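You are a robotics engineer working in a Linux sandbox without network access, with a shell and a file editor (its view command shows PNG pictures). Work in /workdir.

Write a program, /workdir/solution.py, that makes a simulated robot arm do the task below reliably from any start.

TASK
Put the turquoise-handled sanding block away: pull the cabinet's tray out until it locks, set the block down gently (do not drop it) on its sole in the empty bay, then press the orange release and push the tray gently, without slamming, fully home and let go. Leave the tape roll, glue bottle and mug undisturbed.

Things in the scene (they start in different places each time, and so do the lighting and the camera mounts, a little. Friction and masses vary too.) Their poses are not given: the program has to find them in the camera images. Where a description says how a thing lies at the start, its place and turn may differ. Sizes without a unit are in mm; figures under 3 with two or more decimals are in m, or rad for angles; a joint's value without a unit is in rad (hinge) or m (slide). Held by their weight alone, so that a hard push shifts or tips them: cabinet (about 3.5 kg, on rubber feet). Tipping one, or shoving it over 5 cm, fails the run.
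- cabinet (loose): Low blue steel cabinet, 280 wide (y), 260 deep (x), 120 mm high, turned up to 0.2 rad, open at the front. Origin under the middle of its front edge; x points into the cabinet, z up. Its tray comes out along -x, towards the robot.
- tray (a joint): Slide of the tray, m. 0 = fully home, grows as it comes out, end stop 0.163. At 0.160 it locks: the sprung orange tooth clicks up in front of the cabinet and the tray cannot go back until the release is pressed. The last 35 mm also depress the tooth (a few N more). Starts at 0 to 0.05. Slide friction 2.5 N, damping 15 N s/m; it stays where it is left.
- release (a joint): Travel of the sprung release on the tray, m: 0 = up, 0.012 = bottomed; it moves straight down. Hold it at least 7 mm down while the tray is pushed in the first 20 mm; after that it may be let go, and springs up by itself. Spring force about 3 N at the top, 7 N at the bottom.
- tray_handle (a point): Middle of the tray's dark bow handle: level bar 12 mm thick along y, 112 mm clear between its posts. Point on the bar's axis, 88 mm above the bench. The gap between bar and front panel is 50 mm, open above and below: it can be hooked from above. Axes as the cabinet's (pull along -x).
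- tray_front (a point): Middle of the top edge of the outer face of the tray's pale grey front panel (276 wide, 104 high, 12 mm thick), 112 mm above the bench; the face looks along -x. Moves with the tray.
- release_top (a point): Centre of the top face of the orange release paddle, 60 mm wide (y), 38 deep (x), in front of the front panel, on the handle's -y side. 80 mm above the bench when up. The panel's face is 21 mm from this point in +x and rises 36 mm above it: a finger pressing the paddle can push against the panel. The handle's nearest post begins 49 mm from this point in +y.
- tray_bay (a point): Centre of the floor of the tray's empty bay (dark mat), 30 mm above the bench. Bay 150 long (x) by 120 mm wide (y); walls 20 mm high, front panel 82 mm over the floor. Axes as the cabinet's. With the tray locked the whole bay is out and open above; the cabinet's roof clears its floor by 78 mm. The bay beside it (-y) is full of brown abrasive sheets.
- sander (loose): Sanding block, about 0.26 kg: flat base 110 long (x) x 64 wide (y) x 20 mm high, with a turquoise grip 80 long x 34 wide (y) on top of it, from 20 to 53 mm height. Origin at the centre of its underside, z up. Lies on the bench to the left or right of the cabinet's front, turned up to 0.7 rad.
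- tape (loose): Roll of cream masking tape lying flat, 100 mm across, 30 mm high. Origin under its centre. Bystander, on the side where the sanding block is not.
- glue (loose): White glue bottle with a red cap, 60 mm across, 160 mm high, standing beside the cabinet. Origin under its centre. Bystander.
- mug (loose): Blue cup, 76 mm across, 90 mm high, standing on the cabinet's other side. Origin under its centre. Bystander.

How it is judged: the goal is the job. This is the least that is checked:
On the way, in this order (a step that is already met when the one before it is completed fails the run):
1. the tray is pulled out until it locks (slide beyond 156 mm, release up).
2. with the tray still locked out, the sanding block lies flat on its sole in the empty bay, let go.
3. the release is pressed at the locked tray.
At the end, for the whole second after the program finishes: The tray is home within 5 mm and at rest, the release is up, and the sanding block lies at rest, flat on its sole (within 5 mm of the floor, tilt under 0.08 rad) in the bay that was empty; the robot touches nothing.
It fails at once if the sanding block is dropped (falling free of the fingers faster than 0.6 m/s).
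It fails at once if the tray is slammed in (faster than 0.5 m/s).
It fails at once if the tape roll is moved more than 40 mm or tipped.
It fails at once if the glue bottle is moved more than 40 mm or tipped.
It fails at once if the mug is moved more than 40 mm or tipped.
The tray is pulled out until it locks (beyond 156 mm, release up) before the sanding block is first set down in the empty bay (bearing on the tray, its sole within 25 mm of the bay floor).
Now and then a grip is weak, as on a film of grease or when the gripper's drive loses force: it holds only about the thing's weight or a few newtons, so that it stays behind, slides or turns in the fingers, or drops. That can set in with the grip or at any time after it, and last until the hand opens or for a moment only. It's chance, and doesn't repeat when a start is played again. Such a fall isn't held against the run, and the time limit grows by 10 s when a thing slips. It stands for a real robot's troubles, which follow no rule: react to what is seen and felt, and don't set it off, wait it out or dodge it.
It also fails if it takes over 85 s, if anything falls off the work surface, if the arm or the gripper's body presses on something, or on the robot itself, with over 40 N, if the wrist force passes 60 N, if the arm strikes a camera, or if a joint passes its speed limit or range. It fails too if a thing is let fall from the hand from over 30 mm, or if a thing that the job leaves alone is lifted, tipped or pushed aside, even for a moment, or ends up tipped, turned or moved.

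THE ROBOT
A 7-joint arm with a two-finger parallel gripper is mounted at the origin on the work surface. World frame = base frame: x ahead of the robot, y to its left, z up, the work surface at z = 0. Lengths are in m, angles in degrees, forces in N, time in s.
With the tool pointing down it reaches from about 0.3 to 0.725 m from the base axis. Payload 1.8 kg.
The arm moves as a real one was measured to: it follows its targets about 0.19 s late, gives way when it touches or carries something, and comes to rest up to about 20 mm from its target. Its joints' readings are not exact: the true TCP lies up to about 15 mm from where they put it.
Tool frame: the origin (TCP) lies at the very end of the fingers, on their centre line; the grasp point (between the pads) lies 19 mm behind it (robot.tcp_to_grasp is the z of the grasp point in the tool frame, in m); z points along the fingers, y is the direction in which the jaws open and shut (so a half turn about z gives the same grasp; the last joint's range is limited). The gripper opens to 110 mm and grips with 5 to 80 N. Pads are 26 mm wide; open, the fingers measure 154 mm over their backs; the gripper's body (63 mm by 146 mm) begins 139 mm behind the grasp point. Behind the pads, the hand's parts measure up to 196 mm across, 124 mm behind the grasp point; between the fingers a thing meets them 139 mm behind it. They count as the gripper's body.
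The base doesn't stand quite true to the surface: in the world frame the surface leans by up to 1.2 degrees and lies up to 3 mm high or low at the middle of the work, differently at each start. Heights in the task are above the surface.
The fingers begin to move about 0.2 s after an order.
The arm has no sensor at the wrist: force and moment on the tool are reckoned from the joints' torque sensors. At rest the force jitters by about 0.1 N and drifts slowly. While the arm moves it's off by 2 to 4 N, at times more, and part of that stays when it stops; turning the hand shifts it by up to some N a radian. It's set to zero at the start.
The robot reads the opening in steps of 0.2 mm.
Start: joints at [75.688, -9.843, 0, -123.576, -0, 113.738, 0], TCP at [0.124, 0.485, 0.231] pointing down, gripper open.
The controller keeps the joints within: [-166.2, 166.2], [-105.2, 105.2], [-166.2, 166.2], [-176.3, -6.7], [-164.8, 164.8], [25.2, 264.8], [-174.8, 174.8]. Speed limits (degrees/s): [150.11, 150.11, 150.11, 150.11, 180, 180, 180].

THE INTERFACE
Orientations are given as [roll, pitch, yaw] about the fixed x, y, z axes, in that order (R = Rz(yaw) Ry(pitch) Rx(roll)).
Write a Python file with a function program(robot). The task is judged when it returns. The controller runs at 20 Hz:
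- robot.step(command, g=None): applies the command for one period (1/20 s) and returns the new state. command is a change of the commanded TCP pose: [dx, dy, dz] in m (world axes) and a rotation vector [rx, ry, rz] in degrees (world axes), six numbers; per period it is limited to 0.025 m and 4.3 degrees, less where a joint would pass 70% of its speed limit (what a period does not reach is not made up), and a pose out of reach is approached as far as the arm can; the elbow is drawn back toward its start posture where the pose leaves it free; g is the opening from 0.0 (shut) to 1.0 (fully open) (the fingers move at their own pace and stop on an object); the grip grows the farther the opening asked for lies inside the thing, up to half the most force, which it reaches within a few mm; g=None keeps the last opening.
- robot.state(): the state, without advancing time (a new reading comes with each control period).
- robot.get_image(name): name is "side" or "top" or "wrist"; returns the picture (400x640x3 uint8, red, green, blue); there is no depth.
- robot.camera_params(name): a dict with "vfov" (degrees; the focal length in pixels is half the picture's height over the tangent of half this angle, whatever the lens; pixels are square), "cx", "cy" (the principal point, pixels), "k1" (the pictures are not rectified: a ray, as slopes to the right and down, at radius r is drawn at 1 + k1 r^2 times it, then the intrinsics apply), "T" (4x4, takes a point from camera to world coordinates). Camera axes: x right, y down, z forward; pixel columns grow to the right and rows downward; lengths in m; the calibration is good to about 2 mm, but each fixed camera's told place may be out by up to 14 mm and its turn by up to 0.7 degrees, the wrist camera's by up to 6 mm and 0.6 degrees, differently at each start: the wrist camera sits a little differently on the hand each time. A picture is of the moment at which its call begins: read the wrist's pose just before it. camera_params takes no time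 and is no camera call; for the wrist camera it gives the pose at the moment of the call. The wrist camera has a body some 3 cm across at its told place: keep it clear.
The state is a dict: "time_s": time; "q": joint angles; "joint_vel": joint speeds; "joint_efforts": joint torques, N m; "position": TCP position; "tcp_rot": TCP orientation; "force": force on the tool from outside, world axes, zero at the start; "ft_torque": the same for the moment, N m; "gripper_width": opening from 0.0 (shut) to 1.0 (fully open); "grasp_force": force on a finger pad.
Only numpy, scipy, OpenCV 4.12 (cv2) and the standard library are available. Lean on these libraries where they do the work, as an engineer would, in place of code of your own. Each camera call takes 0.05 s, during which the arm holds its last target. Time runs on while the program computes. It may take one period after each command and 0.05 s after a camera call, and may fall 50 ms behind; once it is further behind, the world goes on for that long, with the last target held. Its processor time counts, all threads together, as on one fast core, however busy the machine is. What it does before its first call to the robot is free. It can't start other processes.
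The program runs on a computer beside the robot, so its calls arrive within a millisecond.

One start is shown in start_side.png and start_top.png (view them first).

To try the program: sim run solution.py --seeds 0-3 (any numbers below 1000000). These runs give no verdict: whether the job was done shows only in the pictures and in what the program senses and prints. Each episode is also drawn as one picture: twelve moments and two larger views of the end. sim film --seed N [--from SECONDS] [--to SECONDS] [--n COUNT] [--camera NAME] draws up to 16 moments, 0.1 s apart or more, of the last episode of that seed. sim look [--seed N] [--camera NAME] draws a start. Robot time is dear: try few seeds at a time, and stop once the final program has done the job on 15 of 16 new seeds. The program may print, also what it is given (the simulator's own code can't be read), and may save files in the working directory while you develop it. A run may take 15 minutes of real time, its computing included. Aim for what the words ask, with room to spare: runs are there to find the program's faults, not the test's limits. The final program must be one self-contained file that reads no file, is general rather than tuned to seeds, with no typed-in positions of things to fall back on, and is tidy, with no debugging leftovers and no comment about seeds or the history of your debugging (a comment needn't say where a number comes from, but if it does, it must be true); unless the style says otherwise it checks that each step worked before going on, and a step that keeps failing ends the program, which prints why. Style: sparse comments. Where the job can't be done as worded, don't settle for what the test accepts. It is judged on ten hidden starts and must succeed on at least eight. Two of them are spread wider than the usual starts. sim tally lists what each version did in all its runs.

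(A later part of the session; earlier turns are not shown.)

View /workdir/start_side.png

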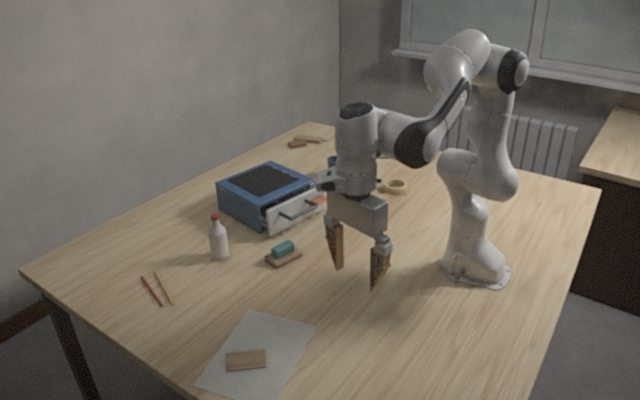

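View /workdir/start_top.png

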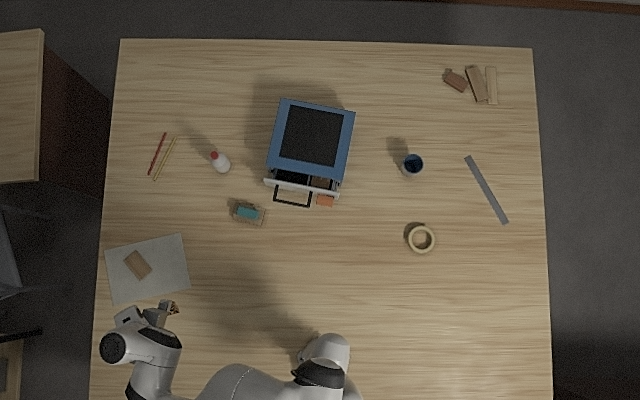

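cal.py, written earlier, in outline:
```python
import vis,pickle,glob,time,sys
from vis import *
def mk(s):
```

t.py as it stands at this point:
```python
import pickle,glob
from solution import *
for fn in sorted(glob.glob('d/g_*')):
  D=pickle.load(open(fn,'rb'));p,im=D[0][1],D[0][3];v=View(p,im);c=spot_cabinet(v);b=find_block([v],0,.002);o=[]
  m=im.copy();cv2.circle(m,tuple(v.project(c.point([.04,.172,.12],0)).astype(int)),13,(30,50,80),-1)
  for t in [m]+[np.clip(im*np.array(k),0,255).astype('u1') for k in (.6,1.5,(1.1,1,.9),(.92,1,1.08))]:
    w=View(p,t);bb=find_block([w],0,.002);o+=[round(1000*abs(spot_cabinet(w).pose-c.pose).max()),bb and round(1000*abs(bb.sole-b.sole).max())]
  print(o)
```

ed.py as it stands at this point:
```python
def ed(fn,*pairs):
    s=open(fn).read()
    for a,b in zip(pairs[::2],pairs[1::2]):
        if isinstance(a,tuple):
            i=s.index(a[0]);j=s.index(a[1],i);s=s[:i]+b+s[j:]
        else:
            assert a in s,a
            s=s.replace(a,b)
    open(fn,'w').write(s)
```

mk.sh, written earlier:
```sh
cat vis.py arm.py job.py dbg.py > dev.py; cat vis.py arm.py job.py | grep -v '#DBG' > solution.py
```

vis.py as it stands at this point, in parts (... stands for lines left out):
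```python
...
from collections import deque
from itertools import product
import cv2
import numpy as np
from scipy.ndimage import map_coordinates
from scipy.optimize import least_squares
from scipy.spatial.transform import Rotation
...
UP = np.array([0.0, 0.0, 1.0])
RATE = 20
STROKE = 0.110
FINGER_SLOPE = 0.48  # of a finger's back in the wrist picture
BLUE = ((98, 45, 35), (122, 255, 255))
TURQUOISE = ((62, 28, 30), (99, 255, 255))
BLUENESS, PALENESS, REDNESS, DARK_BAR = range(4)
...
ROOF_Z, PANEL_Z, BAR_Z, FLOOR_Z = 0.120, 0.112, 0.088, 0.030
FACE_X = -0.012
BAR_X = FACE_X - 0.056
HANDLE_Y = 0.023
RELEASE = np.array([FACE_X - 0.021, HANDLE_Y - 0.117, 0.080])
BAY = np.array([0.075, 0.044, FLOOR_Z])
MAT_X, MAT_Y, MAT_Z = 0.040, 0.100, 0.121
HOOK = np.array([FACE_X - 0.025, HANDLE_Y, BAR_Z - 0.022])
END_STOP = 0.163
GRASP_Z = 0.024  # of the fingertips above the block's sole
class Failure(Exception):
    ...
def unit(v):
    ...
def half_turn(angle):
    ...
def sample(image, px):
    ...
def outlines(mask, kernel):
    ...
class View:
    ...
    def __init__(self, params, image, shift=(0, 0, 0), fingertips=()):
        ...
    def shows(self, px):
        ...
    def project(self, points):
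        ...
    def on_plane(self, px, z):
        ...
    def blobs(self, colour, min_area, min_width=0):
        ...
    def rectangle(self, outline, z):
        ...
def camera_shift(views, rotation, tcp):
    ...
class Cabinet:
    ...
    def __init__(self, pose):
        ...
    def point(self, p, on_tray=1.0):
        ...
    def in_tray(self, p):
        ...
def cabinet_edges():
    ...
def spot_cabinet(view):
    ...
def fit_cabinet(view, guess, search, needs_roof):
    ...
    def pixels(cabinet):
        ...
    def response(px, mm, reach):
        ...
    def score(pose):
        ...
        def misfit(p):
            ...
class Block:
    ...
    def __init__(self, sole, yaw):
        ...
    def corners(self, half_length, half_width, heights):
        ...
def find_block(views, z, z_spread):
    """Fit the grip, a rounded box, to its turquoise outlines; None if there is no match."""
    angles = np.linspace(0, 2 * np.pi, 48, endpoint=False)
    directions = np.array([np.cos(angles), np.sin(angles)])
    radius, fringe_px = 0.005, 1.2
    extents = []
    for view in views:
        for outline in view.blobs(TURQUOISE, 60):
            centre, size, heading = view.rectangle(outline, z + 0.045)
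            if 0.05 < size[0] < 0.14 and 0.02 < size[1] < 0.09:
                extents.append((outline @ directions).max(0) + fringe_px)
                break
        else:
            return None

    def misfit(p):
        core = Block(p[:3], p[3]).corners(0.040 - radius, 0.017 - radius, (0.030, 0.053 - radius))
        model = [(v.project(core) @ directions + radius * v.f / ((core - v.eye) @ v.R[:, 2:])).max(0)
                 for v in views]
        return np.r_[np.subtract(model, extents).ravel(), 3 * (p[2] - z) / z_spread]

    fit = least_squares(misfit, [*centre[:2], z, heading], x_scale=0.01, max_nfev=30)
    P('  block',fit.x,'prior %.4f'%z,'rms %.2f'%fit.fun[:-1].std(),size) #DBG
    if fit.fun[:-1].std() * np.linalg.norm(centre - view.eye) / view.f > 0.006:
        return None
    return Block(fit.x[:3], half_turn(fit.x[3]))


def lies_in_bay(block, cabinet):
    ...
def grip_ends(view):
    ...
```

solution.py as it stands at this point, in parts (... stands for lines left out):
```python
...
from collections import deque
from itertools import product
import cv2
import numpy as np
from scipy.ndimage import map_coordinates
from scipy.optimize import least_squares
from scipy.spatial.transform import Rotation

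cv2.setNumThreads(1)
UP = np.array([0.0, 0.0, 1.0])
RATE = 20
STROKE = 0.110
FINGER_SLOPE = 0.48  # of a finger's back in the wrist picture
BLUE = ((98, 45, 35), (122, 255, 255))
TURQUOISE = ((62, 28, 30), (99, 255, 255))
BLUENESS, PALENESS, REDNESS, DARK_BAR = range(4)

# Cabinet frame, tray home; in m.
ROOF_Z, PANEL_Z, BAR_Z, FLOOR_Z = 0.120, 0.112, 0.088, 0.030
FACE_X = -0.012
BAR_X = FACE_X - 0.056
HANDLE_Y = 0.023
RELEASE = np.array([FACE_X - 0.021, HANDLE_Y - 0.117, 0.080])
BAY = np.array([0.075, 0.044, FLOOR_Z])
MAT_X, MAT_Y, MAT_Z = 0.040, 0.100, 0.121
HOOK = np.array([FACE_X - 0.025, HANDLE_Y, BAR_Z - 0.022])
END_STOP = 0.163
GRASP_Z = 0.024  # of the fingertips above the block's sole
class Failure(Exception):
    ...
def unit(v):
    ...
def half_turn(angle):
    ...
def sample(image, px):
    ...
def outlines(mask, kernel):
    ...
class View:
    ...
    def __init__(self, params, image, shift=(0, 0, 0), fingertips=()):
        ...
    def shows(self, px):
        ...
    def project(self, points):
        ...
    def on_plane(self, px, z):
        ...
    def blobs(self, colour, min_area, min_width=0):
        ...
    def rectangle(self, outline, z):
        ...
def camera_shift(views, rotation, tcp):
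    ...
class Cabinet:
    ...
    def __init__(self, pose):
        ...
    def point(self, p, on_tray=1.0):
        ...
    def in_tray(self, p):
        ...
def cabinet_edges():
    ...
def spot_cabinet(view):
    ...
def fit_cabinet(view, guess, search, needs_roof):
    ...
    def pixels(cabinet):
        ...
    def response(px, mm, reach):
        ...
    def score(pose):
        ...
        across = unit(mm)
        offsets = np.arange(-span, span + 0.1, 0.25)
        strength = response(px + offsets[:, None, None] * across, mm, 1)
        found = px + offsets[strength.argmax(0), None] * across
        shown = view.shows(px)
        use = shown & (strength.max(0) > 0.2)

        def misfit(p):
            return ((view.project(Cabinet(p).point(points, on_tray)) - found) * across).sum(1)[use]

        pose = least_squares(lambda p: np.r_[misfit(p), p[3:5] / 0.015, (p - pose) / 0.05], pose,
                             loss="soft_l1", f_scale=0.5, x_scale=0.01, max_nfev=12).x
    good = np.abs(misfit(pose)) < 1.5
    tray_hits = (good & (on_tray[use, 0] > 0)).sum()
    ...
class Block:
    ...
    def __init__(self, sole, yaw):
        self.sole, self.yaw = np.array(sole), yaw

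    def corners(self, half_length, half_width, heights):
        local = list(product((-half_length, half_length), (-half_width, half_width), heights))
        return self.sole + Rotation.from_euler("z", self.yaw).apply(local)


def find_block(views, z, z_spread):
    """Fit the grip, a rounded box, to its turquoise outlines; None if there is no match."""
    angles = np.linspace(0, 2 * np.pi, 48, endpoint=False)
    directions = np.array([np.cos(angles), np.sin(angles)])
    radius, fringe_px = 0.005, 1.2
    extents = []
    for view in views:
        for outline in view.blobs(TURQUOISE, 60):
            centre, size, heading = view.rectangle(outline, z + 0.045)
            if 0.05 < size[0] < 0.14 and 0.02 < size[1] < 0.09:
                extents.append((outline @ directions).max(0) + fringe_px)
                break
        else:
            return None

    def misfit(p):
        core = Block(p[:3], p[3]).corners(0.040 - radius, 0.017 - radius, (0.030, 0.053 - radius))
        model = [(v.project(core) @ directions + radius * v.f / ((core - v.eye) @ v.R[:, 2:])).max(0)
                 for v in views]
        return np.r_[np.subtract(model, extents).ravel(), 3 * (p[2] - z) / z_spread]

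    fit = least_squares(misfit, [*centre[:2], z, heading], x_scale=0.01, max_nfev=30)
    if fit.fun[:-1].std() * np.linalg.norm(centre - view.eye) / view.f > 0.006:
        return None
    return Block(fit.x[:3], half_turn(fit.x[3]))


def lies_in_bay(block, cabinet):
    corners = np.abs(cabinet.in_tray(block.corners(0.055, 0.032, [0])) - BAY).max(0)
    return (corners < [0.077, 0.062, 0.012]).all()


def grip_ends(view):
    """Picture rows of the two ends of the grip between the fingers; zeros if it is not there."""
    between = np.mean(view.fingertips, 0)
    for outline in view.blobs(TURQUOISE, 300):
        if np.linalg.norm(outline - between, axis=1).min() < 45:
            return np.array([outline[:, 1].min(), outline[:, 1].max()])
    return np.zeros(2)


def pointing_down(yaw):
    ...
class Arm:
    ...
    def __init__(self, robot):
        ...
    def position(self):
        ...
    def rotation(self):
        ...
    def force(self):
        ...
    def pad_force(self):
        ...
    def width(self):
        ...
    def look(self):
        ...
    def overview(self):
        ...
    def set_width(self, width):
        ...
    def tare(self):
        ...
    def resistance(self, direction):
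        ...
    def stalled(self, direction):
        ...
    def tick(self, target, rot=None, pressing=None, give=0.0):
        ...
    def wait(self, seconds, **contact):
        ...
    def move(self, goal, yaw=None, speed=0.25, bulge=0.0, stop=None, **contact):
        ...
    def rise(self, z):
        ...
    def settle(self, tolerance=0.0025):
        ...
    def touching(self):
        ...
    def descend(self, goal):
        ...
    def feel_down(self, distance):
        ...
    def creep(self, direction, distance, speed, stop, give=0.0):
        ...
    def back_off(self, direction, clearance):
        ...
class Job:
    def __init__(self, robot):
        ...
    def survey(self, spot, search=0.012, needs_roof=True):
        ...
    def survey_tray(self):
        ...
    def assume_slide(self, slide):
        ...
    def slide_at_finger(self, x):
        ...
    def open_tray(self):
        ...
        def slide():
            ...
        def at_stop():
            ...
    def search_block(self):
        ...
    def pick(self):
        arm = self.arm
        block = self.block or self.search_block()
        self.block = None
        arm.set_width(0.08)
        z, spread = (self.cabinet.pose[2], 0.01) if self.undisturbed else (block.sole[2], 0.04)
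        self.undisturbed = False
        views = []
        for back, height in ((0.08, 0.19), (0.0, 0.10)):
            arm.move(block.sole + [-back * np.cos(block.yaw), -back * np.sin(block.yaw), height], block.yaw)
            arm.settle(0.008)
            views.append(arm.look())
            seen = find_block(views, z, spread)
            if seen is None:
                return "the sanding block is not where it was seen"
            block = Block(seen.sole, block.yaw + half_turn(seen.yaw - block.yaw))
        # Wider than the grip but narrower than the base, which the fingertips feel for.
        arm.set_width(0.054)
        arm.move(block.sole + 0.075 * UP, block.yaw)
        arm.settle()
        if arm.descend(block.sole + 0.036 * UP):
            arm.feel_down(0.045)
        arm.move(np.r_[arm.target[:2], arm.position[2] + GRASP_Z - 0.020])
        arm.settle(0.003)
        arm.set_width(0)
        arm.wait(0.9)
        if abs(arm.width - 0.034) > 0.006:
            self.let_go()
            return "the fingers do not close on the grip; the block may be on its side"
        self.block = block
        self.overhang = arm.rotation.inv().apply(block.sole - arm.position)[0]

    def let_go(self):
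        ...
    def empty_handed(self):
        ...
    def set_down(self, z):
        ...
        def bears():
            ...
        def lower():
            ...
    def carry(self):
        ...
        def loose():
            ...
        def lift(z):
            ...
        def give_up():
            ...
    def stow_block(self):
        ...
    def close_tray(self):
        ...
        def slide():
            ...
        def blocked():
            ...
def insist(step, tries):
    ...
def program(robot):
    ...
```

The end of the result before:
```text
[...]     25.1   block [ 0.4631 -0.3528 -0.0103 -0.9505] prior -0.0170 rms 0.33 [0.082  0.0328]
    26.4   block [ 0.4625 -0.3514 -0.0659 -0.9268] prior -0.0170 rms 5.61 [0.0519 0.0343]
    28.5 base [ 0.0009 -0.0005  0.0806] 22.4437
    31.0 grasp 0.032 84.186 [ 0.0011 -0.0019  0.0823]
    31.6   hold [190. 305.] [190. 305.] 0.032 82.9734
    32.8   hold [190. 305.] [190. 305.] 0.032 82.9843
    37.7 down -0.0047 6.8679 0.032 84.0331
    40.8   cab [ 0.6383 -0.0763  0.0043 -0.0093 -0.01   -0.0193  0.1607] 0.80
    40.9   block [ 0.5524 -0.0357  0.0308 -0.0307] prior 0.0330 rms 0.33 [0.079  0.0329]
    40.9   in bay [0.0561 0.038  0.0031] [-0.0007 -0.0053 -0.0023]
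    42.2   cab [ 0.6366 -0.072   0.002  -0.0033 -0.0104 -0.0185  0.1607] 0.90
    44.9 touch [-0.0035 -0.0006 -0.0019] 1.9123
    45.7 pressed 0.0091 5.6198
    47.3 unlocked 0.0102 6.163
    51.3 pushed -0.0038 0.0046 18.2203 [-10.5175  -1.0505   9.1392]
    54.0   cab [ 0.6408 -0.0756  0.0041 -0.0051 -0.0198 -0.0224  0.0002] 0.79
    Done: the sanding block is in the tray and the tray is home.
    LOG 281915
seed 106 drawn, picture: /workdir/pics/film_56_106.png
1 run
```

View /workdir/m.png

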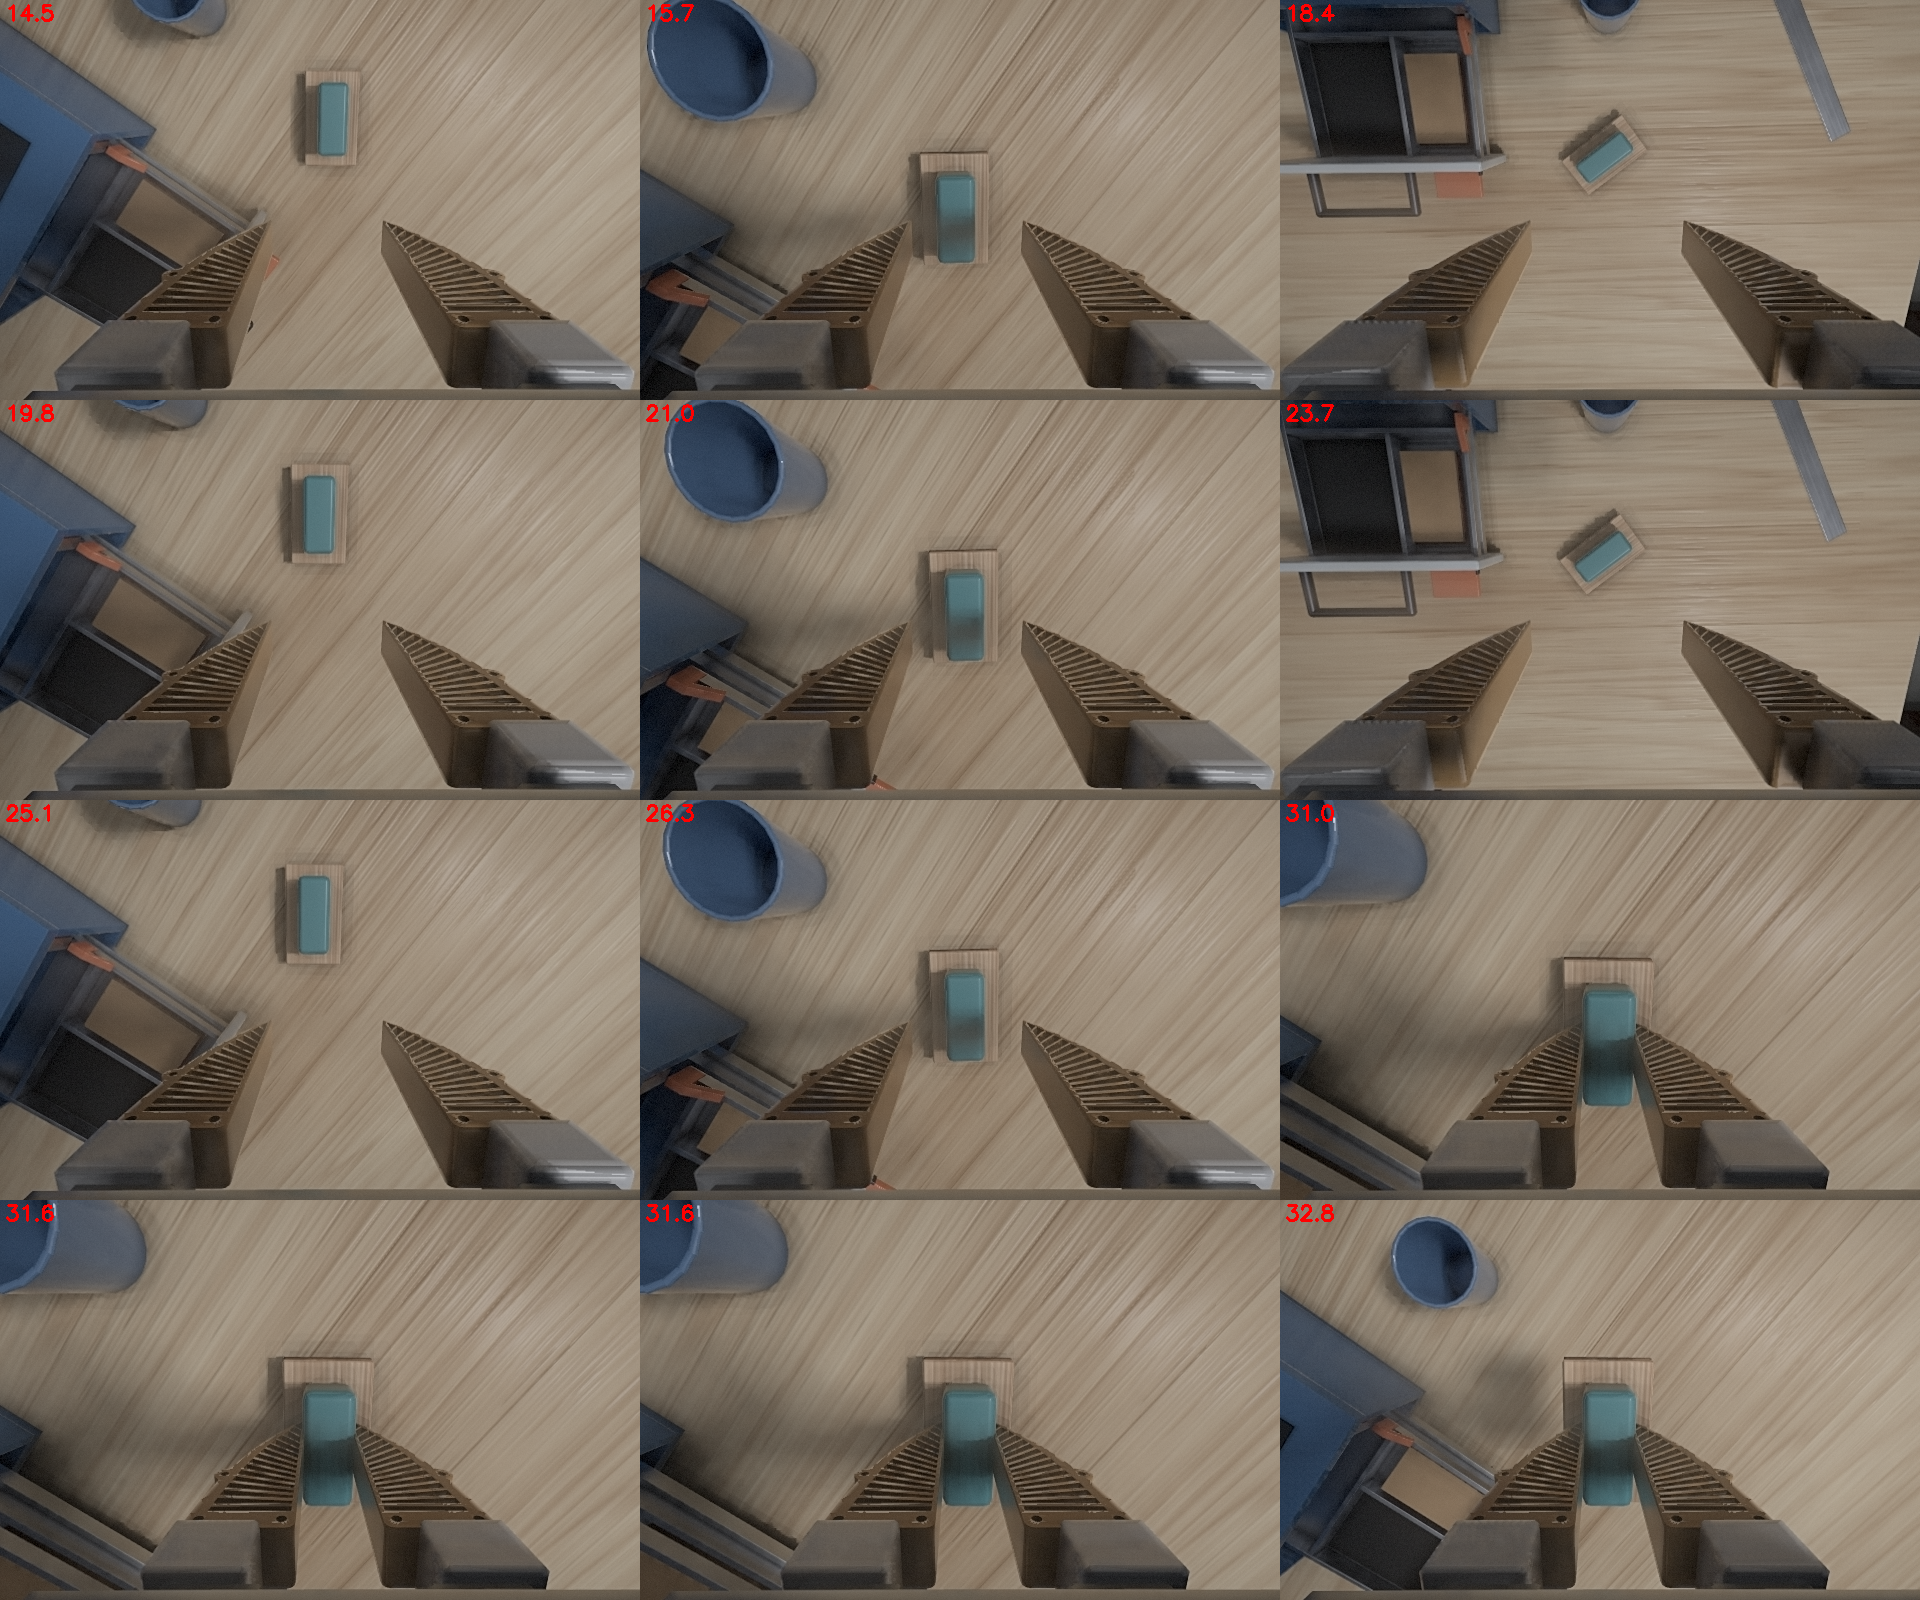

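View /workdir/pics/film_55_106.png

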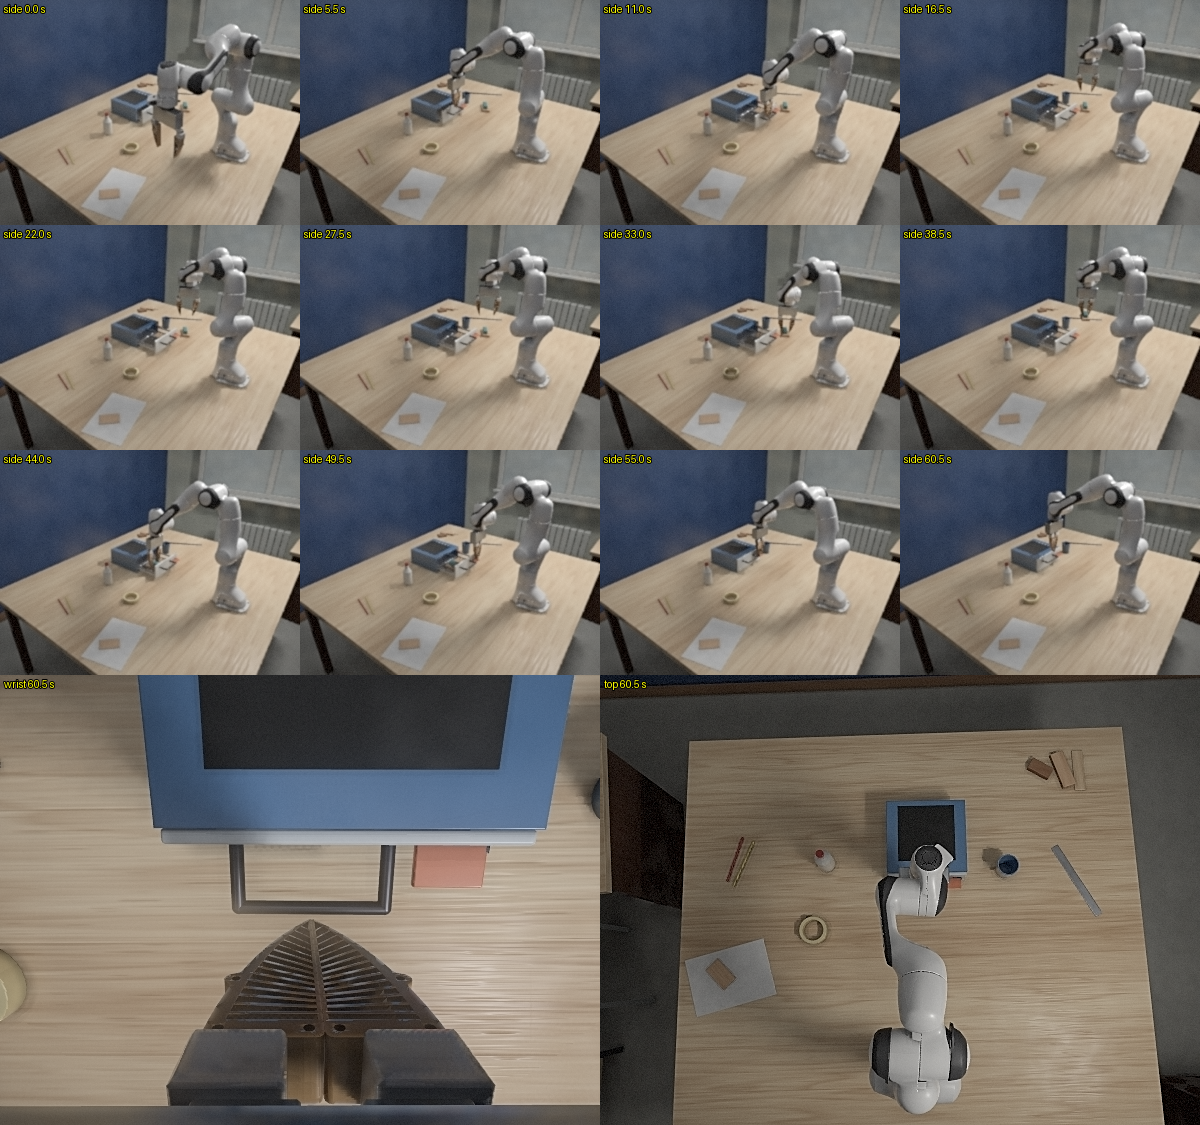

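```bash
cd /workdir; cat > t.py <<'E'
from cal import *
R=[]
vis.P=lambda *a:R.append(float(a[3][4:]))
data=[]
for fn in sorted(glob.glob('d/r_*')):
  L,S=pickle.load(open(fn,'rb'))
  v=[mk(s) for s in S if s[0]=='wrist' and abs(s[2]['gripper_width']*110-80)<2][:2]
  b=[mk(s) for s in S if s[0]=='wrist' and abs(s[2]['gripper_width']*110-60)<2][-1]
  h=[mk(s) for s in S if s[0]=='wrist' and abs(s[2]['gripper_width']*110-32)<2][-3:]
  data.append((fn,View(S[0][1],S[0][3]),v,b,h))
  if '281915' in fn: print(cv2.cvtColor(cv2.GaussianBlur(v[1].image,(3,3),0),cv2.COLOR_RGB2HSV)[166:270:5,316].T)
def f(v,z,s):
  R.clear();b=find_block(v,z,s);return '%5.1f/%.1f'%(b.sole[2]*1000,R[0]) if b else '   None  '
for T in (((62,28,30),(99,255,255)),((45,12,25),(99,255,255)),((35,8,25),(99,255,255))):
  vis.TURQUOISE=T;print(T)
  for fn,t,v,b,h in data: print(fn,f([t],0,.002),f(v[:1],0,.01),f(v,0,.01),f([b],.03,.01),[grip_ends(x).tolist() for x in h])
for fn in sorted(glob.glob('d/g_*')):
  D=pickle.load(open(fn,'rb'));v=View(D[0][1],D[0][3]);vis.TURQUOISE=((62,28,30),(99,255,255))
  hsv=cv2.cvtColor(cv2.blur(v.image,(5,5)),cv2.COLOR_RGB2HSV)
  print([(cv2.contourArea(o),hsv[tuple(o.mean(0).astype(int)[::-1])].tolist()) for o in v.blobs(vis.TURQUOISE,20)])
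E
python3 t.py
```

```text
[[ 15  18  88  93  94  94  94  94  94  93  91  90  75  66  75  84  92  92  93  82  16]
 [ 55  48  48  77  80  81  79  80  75  70  58  39  19  17  20  31  41  50  60  31  64]
 [143 106  95 120 121 120 119 118 115 106  93  85  79  76  78  83  88  92  98  91 136]]
Traceback (most recent call last):
  File "/workdir/t.py", line 8, in <module>
    b=[mk(s) for s in S if s[0]=='wrist' and abs(s[2]['gripper_width']*110-60)<2][-1]
      ~~~~~~~~~~~~~~~~~~~~~~~~~~~~~~~~~~~~~~~~~~~~~~~~~~~~~~~~~~~~~~~~~~~~~~~~~~~^^^^
IndexError: list index out of range
```

```bash
cd /workdir; rm -f d/r_308643.pkl d/r_355531.pkl; python3 t.py
```

```text
[[ 15  18  88  93  94  94  94  94  94  93  91  90  75  66  75  84  92  92  93  82  16]
 [ 55  48  48  77  80  81  79  80  75  70  58  39  19  17  20  31  41  50  60  31  64]
 [143 106  95 120 121 120 119 118 115 106  93  85  79  76  78  83  88  92  98  91 136]]
((62, 28, 30), (99, 255, 255))
d/r_273435.pkl  -0.1/0.4  -5.9/0.3 -10.6/1.3  29.8/0.3 [[189.0, 303.0], [188.0, 302.0], [188.0, 302.0]]
d/r_281915.pkl  -0.1/0.6  -8.9/0.3    None    30.4/0.3 [[190.0, 305.0], [190.0, 305.0], [190.0, 305.0]]
d/r_286467.pkl  -0.1/0.4  -9.6/0.3  -6.0/1.8  21.1/0.4 [[198.0, 308.0], [199.0, 308.0], [199.0, 308.0]]
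d/r_289656.pkl  -0.0/0.5  -3.5/0.3  -0.5/1.3  25.9/0.3 [[193.0, 307.0], [193.0, 307.0], [196.0, 308.0]]
d/r_304356.pkl  -0.1/0.5 -10.1/0.3 -14.7/0.7  24.6/0.3 [[186.0, 300.0], [187.0, 300.0], [188.0, 300.0]]
d/r_316228.pkl  -0.0/0.5  -2.3/0.3   2.0/1.4  27.2/0.3 [[188.0, 298.0], [188.0, 298.0], [188.0, 298.0]]
d/r_320239.pkl  -0.1/0.5  -5.2/0.3  -6.6/0.8  28.6/0.3 [[182.0, 296.0], [182.0, 296.0], [181.0, 297.0]]
d/r_335511.pkl  -0.1/0.6  -0.8/0.3   5.1/1.8  31.9/0.5 [[183.0, 301.0], [183.0, 298.0], [183.0, 298.0]]
d/r_339229.pkl  -0.0/0.5   0.8/0.3   5.5/1.2  29.1/0.3 [[193.0, 310.0], [193.0, 310.0], [194.0, 310.0]]
d/r_357860.pkl  -0.1/0.4   3.0/0.4   7.4/1.5  26.5/0.4 [[192.0, 307.0], [192.0, 307.0], [192.0, 307.0]]
((45, 12, 25), (99, 255, 255))
d/r_273435.pkl   0.0/0.4  -0.2/0.3  -6.6/1.5  34.5/0.3 [[187.0, 304.0], [186.0, 303.0], [186.0, 303.0]]
d/r_281915.pkl  -0.0/0.6  -0.8/0.3  -1.8/1.5  36.7/0.4 [[188.0, 305.0], [189.0, 305.0], [189.0, 305.0]]
d/r_286467.pkl  -0.0/0.4  -3.4/0.3  -3.9/1.6  26.4/0.4 [[197.0, 309.0], [198.0, 309.0], [198.0, 309.0]]
d/r_289656.pkl   0.0/0.4   2.2/0.4   2.3/1.1  30.8/0.3 [[190.0, 308.0], [190.0, 308.0], [194.0, 309.0]]
d/r_304356.pkl   0.0/0.4  -3.4/0.3 -11.0/1.0  29.0/0.4 [[184.0, 301.0], [185.0, 301.0], [186.0, 301.0]]
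d/r_316228.pkl   0.0/0.5   4.5/0.3   5.3/1.1  33.0/0.4 [[186.0, 299.0], [186.0, 299.0], [186.0, 299.0]]
d/r_320239.pkl   0.0/0.5   2.2/0.3  -2.4/0.9  35.5/0.4 [[180.0, 297.0], [180.0, 297.0], [179.0, 298.0]]
d/r_335511.pkl   0.0/0.5   6.7/0.3   8.8/1.5  37.8/0.5 [[182.0, 302.0], [182.0, 299.0], [182.0, 299.0]]
d/r_339229.pkl   0.0/0.4   6.9/0.3   8.2/0.9  34.7/0.4 [[192.0, 311.0], [192.0, 311.0], [192.0, 311.0]]
d/r_357860.pkl  -0.0/0.5   8.8/0.4   9.7/1.2  31.7/0.4 [[191.0, 308.0], [191.0, 308.0], [191.0, 308.0]]
((35, 8, 25), (99, 255, 255))
d/r_273435.pkl   0.0/0.4   1.6/0.4  -5.9/1.5  36.3/0.4 [[186.0, 305.0], [186.0, 303.0], [186.0, 303.0]]
d/r_281915.pkl   0.0/0.6   0.3/0.3  -0.8/1.4  38.2/0.4 [[188.0, 306.0], [188.0, 306.0], [188.0, 306.0]]
d/r_286467.pkl   0.0/0.4  -1.7/0.3  -2.8/1.6  27.8/0.5 [[195.0, 309.0], [197.0, 309.0], [197.0, 310.0]]
d/r_289656.pkl   0.1/0.4   4.1/0.4   3.0/1.0  33.3/0.4 [[190.0, 309.0], [190.0, 308.0], [194.0, 309.0]]
d/r_304356.pkl   0.1/0.5  -1.1/0.4  -9.4/1.1  31.5/0.4 [[183.0, 301.0], [184.0, 301.0], [186.0, 301.0]]
d/r_316228.pkl   0.1/0.4   5.8/0.4   6.0/1.0  34.9/0.4 [[185.0, 300.0], [186.0, 299.0], [186.0, 299.0]]
d/r_320239.pkl   0.1/0.5   5.3/0.4  -0.2/1.1  37.4/0.5 [[179.0, 298.0], [179.0, 298.0], [179.0, 299.0]]
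d/r_335511.pkl   0.0/0.5   8.5/0.3   9.8/1.3  39.8/0.5 [[181.0, 303.0], [181.0, 300.0], [181.0, 300.0]]
d/r_339229.pkl   0.1/0.5   8.4/0.4   9.4/0.8  36.4/0.4 [[192.0, 311.0], [192.0, 311.0], [192.0, 311.0]]
d/r_357860.pkl   0.0/0.4  11.3/0.4  11.1/1.2  34.3/0.4 [[191.0, 308.0], [190.0, 309.0], [191.0, 309.0]]
[(145.5, [88, 82, 103])]
[(160.0, [88, 89, 106])]
[(149.5, [89, 82, 99])]
[(174.5, [90, 92, 89])]
[(150.5, [89, 88, 87])]
[(139.0, [87, 68, 83])]
[(166.0, [90, 87, 91])]
[(172.5, [90, 81, 88])]
[(171.0, [89, 91, 81])]
[(163.5, [89, 92, 86])]
[(153.0, [89, 81, 104])]
[(129.5, [87, 66, 109])]
```

```bash
cd /workdir; python3 - <<'E'
from ed import ed
ed('vis.py',"TURQUOISE = ((62, 28, 30), (99, 255, 255))","TURQUOISE = ((62, 28, 30), (99, 255, 255))\nFAINT_TURQUOISE = ((45, 12, 25), (99, 255, 255))",
("def find_block","    def misfit(p):\n        core"),'''def grip_outline(view, z):
    """The outline that has the size and the colour of the block's grip, or None."""
    for outline in view.blobs(FAINT_TURQUOISE, 60) + view.blobs(TURQUOISE, 60):
        length, width = view.rectangle(outline, z)[1]
        if 0.05 < length < 0.13 and 0.02 < width < 0.08:
            inside = cv2.fillPoly(np.zeros(view.image.shape[:2], np.uint8), [outline.astype(np.int32)], 1)
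            r, g, b, _ = cv2.mean(view.image, inside)
            if g - r > max(0.1 * g, b - g):
                return outline
    return None


def find_block(views, z, z_spread):
    """Fit the grip, a rounded box, to its outlines; None if there is no match."""
    seen = [grip_outline(view, z + 0.045) for view in views]
    if any(outline is None for outline in seen):
        return None
    angles = np.linspace(0, 2 * np.pi, 48, endpoint=False)
    directions = np.array([np.cos(angles), np.sin(angles)])
    radius, fringe_px = 0.005, 1.0
    extents = [(outline @ directions).max(0) + fringe_px for outline in seen]
    centre, _, heading = views[0].rectangle(seen[0], z + 0.045)

''',".std(),size) #DBG",".std()) #DBG",
"fit.fun[:-1].std() * np.linalg.norm(centre - view.eye) / view.f > 0.006","fit.fun[:-1].std() > 2.5",
"view.blobs(TURQUOISE, 300)","view.blobs(FAINT_TURQUOISE, 300)","0.062, 0.012]","0.062, 0.014]")
ed('job.py','''            if seen is None:
                return "the sanding block is not where it was seen"
            block = Block(seen.sole, block.yaw + half_turn(seen.yaw - block.yaw))
''','''            if seen:
                block = Block(seen.sole, block.yaw + half_turn(seen.yaw - block.yaw))
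            elif len(views) == 1:
                return "the sanding block is not where it was seen"
''','''        arm.move(block.sole + 0.075 * UP, block.yaw)
''','''        arm.move(np.r_[block.sole[:2], arm.target[2] - 0.02], block.yaw)
''',"(block.sole[2], 0.04)","(block.sole[2], 0.03)")
E
sh mk.sh; sed -i 's/^for T in .*/for T in [vis.TURQUOISE]:/; /^for fn in sorted(glob.glob(.d.g_/,$d' t.py; cat >> t.py <<'E'
for fn in sorted(glob.glob('d/g_*')):
  D=pickle.load(open(fn,'rb'));p,im=D[0][1],D[0][3];b=find_block([View(p,im)],0,.002)
  print([(bb:=find_block([View(p,np.clip(im*np.array(k),0,255).astype('u1'))],0,.002)) and round(1000*abs(bb.sole-b.sole).max()) for k in (.6,1.5,(1.1,1,.9),(.92,1,1.08),(.95,1.04,.97))],end='')
E
python3 t.py; echo; sim run solution.py --seeds 106
```

```text
[[ 15  18  88  93  94  94  94  94  94  93  91  90  75  66  75  84  92  92  93  82  16]
 [ 55  48  48  77  80  81  79  80  75  70  58  39  19  17  20  31  41  50  60  31  64]
 [143 106  95 120 121 120 119 118 115 106  93  85  79  76  78  83  88  92  98  91 136]]
((62, 28, 30), (99, 255, 255))
d/r_273435.pkl  -0.0/0.4  -2.0/0.3  -7.6/1.4  32.9/0.3 [[187.0, 304.0], [186.0, 303.0], [186.0, 303.0]]
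d/r_281915.pkl  -0.0/0.6  -2.5/0.3  -2.6/1.5  35.2/0.4 [[188.0, 305.0], [189.0, 305.0], [189.0, 305.0]]
d/r_286467.pkl  -0.0/0.4  -5.1/0.3  -4.5/1.7  24.9/0.4 [[197.0, 309.0], [198.0, 309.0], [198.0, 309.0]]
d/r_289656.pkl  -0.0/0.4   0.5/0.4   1.5/1.1  29.3/0.3 [[190.0, 308.0], [190.0, 308.0], [194.0, 309.0]]
d/r_304356.pkl  -0.0/0.4  -5.2/0.3 -12.0/0.9  27.5/0.4 [[184.0, 301.0], [185.0, 301.0], [186.0, 301.0]]
d/r_316228.pkl  -0.0/0.5   2.8/0.3   4.5/1.1  31.4/0.3 [[186.0, 299.0], [186.0, 299.0], [186.0, 299.0]]
d/r_320239.pkl  -0.0/0.5   0.5/0.3  -3.4/0.9  34.0/0.4 [[180.0, 297.0], [180.0, 297.0], [179.0, 298.0]]
d/r_335511.pkl  -0.0/0.5   5.0/0.3   8.1/1.5  36.3/0.5 [[182.0, 302.0], [182.0, 299.0], [182.0, 299.0]]
d/r_339229.pkl  -0.0/0.4   5.2/0.3   7.4/0.9  33.2/0.4 [[192.0, 311.0], [192.0, 311.0], [192.0, 311.0]]
d/r_357860.pkl  -0.0/0.5   7.2/0.4   9.0/1.3  30.2/0.4 [[191.0, 308.0], [191.0, 308.0], [191.0, 308.0]]
[0, 0, 1, 1, 0][0, 0, 1, 0, 0][1, 0, 0, 2, 0][0, 0, 0, 1, 0][0, 0, 1, 0, 0][0, 0, 1, 1, 363][0, 0, 0, 0, 1][0, 0, 0, 0, 1][1, 0, 0, 0, 1][0, 0, 0, 1, 0][0, 0, 0, 1, 1][0, 0, 1, 1, 0]
seed 106: ran (44.86 s, 0.06 s of it while the program computed)
  peaks (forces smoothed over 0.04 s; joint_speed as a share of its limit): {'wrist_N': 15.55, 'joint_speed': 0.29}
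  printed:
    Done: the sanding block is in the tray and the tray is home.
seed 106 drawn, picture: /workdir/pics/film_57_106.png
1 run
```

```bash
cd /workdir; python3 - <<'E'
from ed import ed
ed('vis.py',("    for outline in view.blobs(FAINT_TURQUOISE, 60)","def find_block"),'''    def vividness(outline):
        inside = cv2.fillPoly(np.zeros(view.image.shape[:2], np.uint8), [outline.astype(np.int32)], 1)
        r, g, b, _ = cv2.mean(view.image, inside)
        return (g - r - max(b - g, 0)) / g

    def plausible(outline):
        length, width = view.rectangle(outline, z)[1]
        return 0.05 < length < 0.13 and 0.02 < width < 0.08 and vividness(outline) > 0.08

    for colour in (FAINT_TURQUOISE, TURQUOISE):
        candidates = list(filter(plausible, view.blobs(colour, 60)))
        if candidates:
            return max(candidates, key=vividness)
    return None


''')
E
sh mk.sh; python3 t.py | cut -c1-250 | tail -4; echo; sim run solution.py --seeds 200-207 | grep -v -e printed -e drawn
```

```text
d/r_335511.pkl  -0.0/0.5   5.0/0.3   8.1/1.5  36.3/0.5 [[182.0, 302.0], [182.0, 299.0], [182.0, 299.0]]
d/r_339229.pkl  -0.0/0.4   5.2/0.3   7.4/0.9  33.2/0.4 [[192.0, 311.0], [192.0, 311.0], [192.0, 311.0]]
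d/r_357860.pkl  -0.0/0.5   7.2/0.4   9.0/1.3  30.2/0.4 [[191.0, 308.0], [191.0, 308.0], [191.0, 308.0]]
[0, 0, 1, 1, 0][0, 0, 1, 0, 0][1, 0, 0, 2, 0][0, 0, 0, 1, 0][0, 0, 1, 0, 0][0, 0, 1, 1, 1][0, 0, 0, 0, 1][0, 0, 0, 0, 1][1, 0, 0, 0, 1][0, 0, 0, 1, 0][0, 0, 0, 1, 1][0, 0, 1, 1, 0]

seed 200: ran (46.1 s, 0.05 s of it while the program computed)
  peaks (forces smoothed over 0.04 s; joint_speed as a share of its limit): {'wrist_N': 17.94, 'joint_speed': 0.32}
    Done: the sanding block is in the tray and the tray is home.
seed 201: ran (43.46 s, 0.06 s of it while the program computed)
  peaks (forces smoothed over 0.04 s; joint_speed as a share of its limit): {'wrist_N': 15.87, 'joint_speed': 0.45}
    Done: the sanding block is in the tray and the tray is home.
seed 202: ran (44.96 s, 0.06 s of it while the program computed)
  peaks (forces smoothed over 0.04 s; joint_speed as a share of its limit): {'wrist_N': 16.5, 'joint_speed': 0.3}
    Done: the sanding block is in the tray and the tray is home.
seed 203: ran (44.66 s, 0.06 s of it while the program computed)
  peaks (forces smoothed over 0.04 s; joint_speed as a share of its limit): {'wrist_N': 16.02, 'joint_speed': 0.31}
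    Done: the sanding block is in the tray and the tray is home.
seed 204: ran (46.06 s, 0.06 s of it while the program computed)
  peaks (forces smoothed over 0.04 s; joint_speed as a share of its limit): {'wrist_N': 16.26, 'joint_speed': 0.29}
    Done: the sanding block is in the tray and the tray is home.
seed 205: ran (44.9 s, 0.05 s of it while the program computed)
  peaks (forces smoothed over 0.04 s; joint_speed as a share of its limit): {'wrist_N': 14.82, 'joint_speed': 0.3}
    Done: the sanding block is in the tray and the tray is home.
seed 206: ran (44.55 s, 0.05 s of it while the program computed)
  peaks (forces smoothed over 0.04 s; joint_speed as a share of its limit): {'wrist_N': 16.97, 'joint_speed': 0.31}
    Done: the sanding block is in the tray and the tray is home.
seed 207: ran (46.02 s, 0.07 s of it while the program computed)
  peaks (forces smoothed over 0.04 s; joint_speed as a share of its limit): {'wrist_N': 16.39, 'joint_speed': 0.43}
    Done: the sanding block is in the tray and the tray is home.
8 run
```

```bash
cd /workdir; sim run solution.py --seeds 208-215 | grep -v -e printed -e drawn; python3 -c "
import cv2,glob,numpy as np
A=[];B=[]
for s in range(200,216):
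  im=cv2.imread(sorted(glob.glob(f'pics/film_*_{s}.png'))[-1]);A.append(np.hstack([cv2.resize(im[675:,:600],(240,180),interpolation=3),cv2.resize(im[750:990,740:1060],(240,180),interpolation=3)]))
  B.append(np.hstack([im[y+70:y+180,x+60:x+220] for x,y in ((0,0),(0,450),(900,450))]))
g=lambda A:np.vstack([np.hstack(A[i:i+4]) for i in range(0,16,4)])
cv2.imwrite('m.png',np.vstack([g(A),g(B)]))"; sim tally; grep -n -i -e dbg -e seed -e 'P(' solution.py | grep -v -i 'p(' ; wc -l solution.py
```

View /workdir/m.png

```text
seed 208: ran (56.56 s, 0.06 s of it while the program computed)
  peaks (forces smoothed over 0.04 s; joint_speed as a share of its limit): {'wrist_N': 16.88, 'joint_speed': 0.32}
    stow_block: the grip on the sanding block does not hold
    Done: the sanding block is in the tray and the tray is home.
seed 209: ran (44.16 s, 0.06 s of it while the program computed)
  peaks (forces smoothed over 0.04 s; joint_speed as a share of its limit): {'wrist_N': 14.7, 'joint_speed': 0.54}
    Done: the sanding block is in the tray and the tray is home.
seed 210: ran (44.21 s, 0.06 s of it while the program computed)
  peaks (forces smoothed over 0.04 s; joint_speed as a share of its limit): {'wrist_N': 16.92, 'joint_speed': 0.29}
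    Done: the sanding block is in the tray and the tray is home.
seed 211: ran (46.36 s, 0.06 s of it while the program computed)
  peaks (forces smoothed over 0.04 s; joint_speed as a share of its limit): {'wrist_N': 17.09, 'joint_speed': 0.4}
    Done: the sanding block is in the tray and the tray is home.
seed 212: ran (45.07 s, 0.07 s of it while the program computed)
  peaks (forces smoothed over 0.04 s; joint_speed as a share of its limit): {'wrist_N': 15.6, 'joint_speed': 0.31}
    Done: the sanding block is in the tray and the tray is home.
seed 213: ran (47.02 s, 0.07 s of it while the program computed)
  peaks (forces smoothed over 0.04 s; joint_speed as a share of its limit): {'wrist_N': 16.1, 'joint_speed': 0.47}
    Done: the sanding block is in the tray and the tray is home.
seed 214: ran (45.76 s, 0.06 s of it while the program computed)
  peaks (forces smoothed over 0.04 s; joint_speed as a share of its limit): {'wrist_N': 15.74, 'joint_speed': 0.54}
    Done: the sanding block is in the tray and the tray is home.
seed 215: ran (43.71 s, 0.06 s of it while the program computed)
  peaks (forces smoothed over 0.04 s; joint_speed as a share of its limit): {'wrist_N': 15.14, 'joint_speed': 0.3}
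    Done: the sanding block is in the tray and the tray is home.
8 run
versions 1-7: 39 runs
version 8, fault_4.py: 1 runs, on seeds 4; peak wrist force 15 N, highest fall 92 mm, largest shift of a thing to be left alone 0 mm
version 9, fault_5.py: 1 runs, on seeds 5; peak wrist force 16 N, highest fall 17 mm, largest shift of a thing to be left alone 0 mm
version 10, fault_6.py: 1 runs, on seeds 6; peak wrist force 16 N, highest fall 19 mm, largest shift of a thing to be left alone 0 mm
version 11, fault_7.py: 1 runs, on seeds 7; peak wrist force 22 N, highest fall 33 mm, largest shift of a thing to be left alone 0 mm
version 12, fault_7.py: 1 runs, on seeds 7; peak wrist force 17 N, highest fall 25 mm, largest shift of a thing to be left alone 0 mm
version 13, fault_4.py: 1 runs, on seeds 4; peak wrist force 15 N, highest fall 0 mm, largest shift of a thing to be left alone 0 mm
version 14, fault_9.py: 1 runs, on seeds 9; peak wrist force 16 N, highest fall 93 mm, largest shift of a thing to be left alone 0 mm
version 15, fault_7.py: 1 runs, on seeds 7; peak wrist force 17 N, highest fall 28 mm, largest shift of a thing to be left alone 0 mm
version 16, solution.py: 8 runs, on seeds 100-107; peak wrist force 30 N, highest fall 0 mm, largest shift of a thing to be left alone 0 mm
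version 17, dev.py: 1 runs, on seeds 106; peak wrist force 24 N, highest fall 0 mm, largest shift of a thing to be left alone 0 mm
version 18, solution.py: 1 runs, on seeds 106; peak wrist force 16 N, highest fall 0 mm, largest shift of a thing to be left alone 0 mm
version 19, solution.py as it stands: 16 runs, on seeds 200-215; peak wrist force 18 N, highest fall 0 mm, largest shift of a thing to be left alone 0 mm
676 solution.py
```

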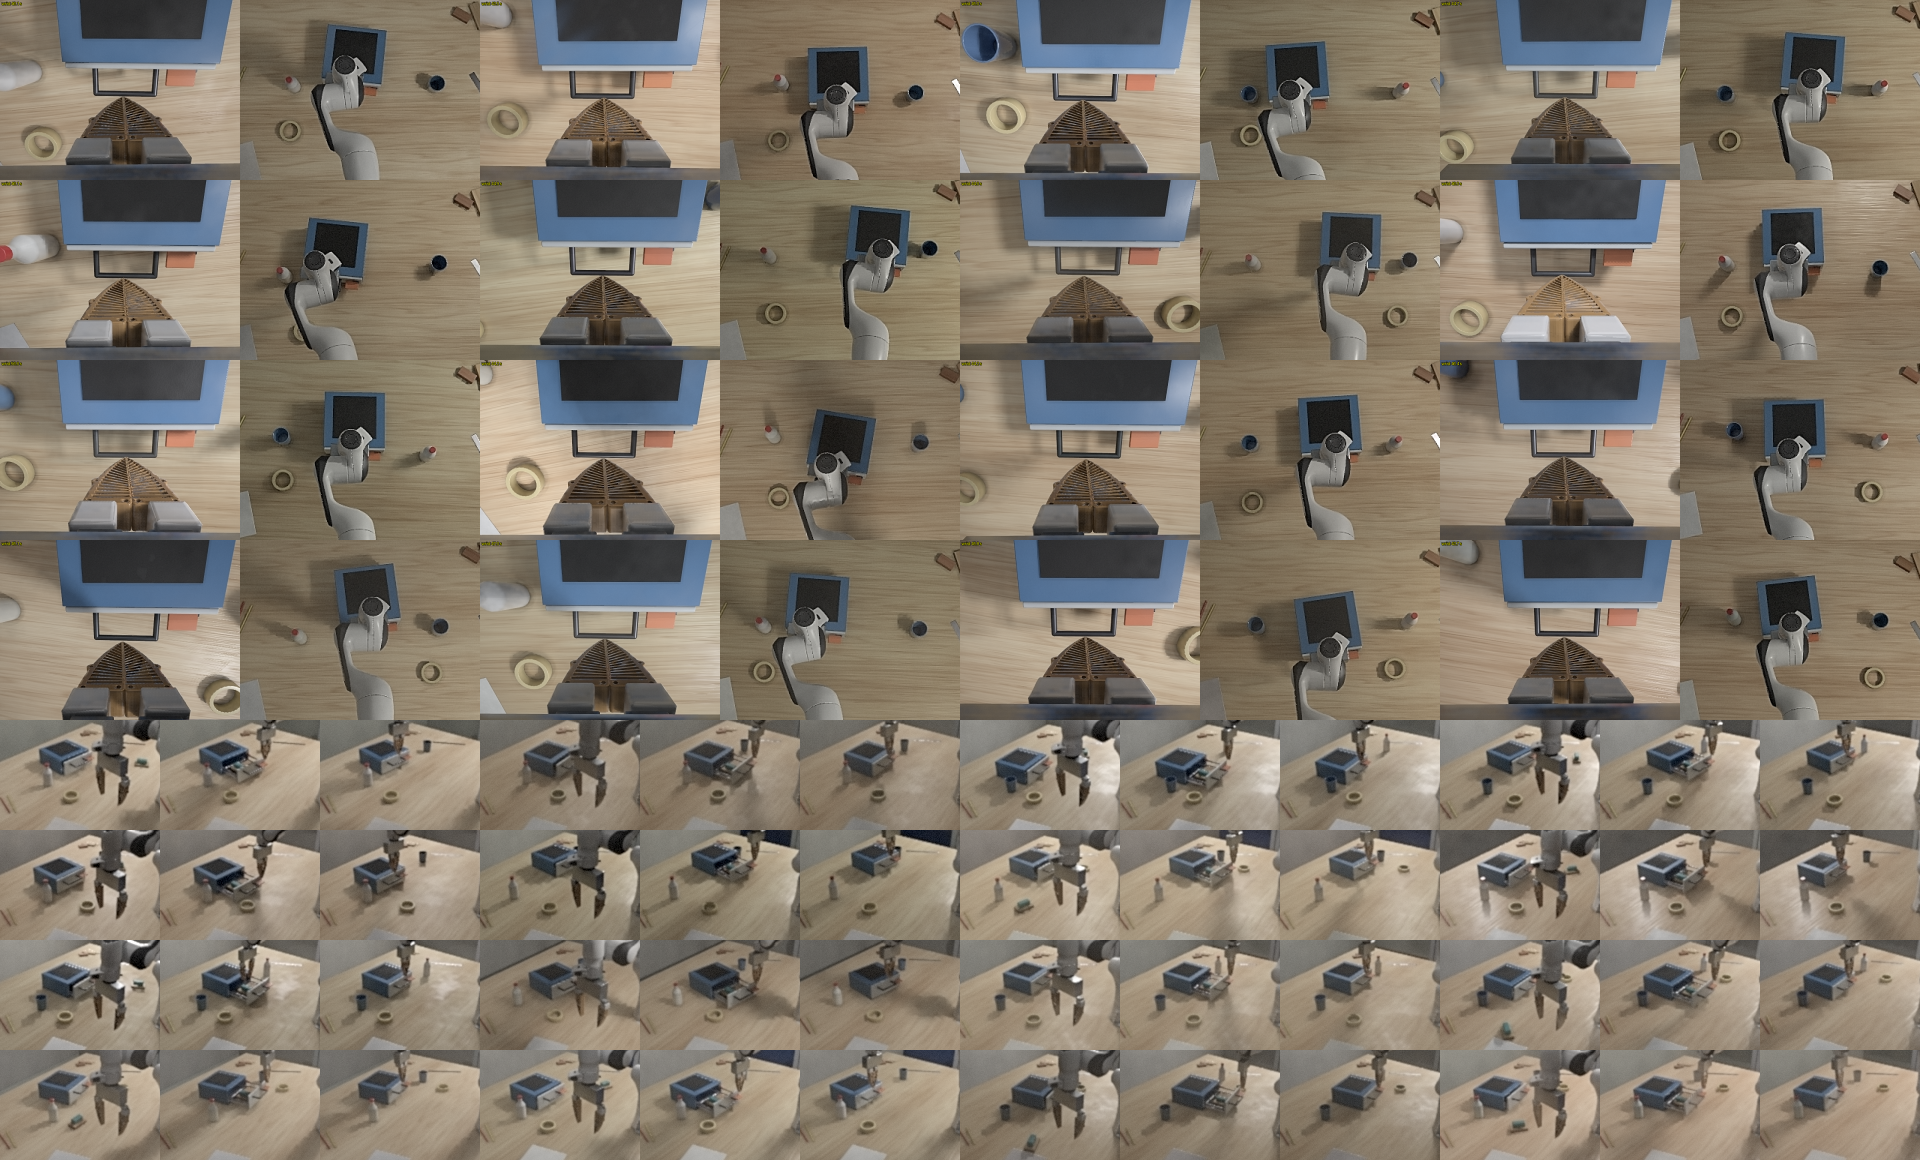

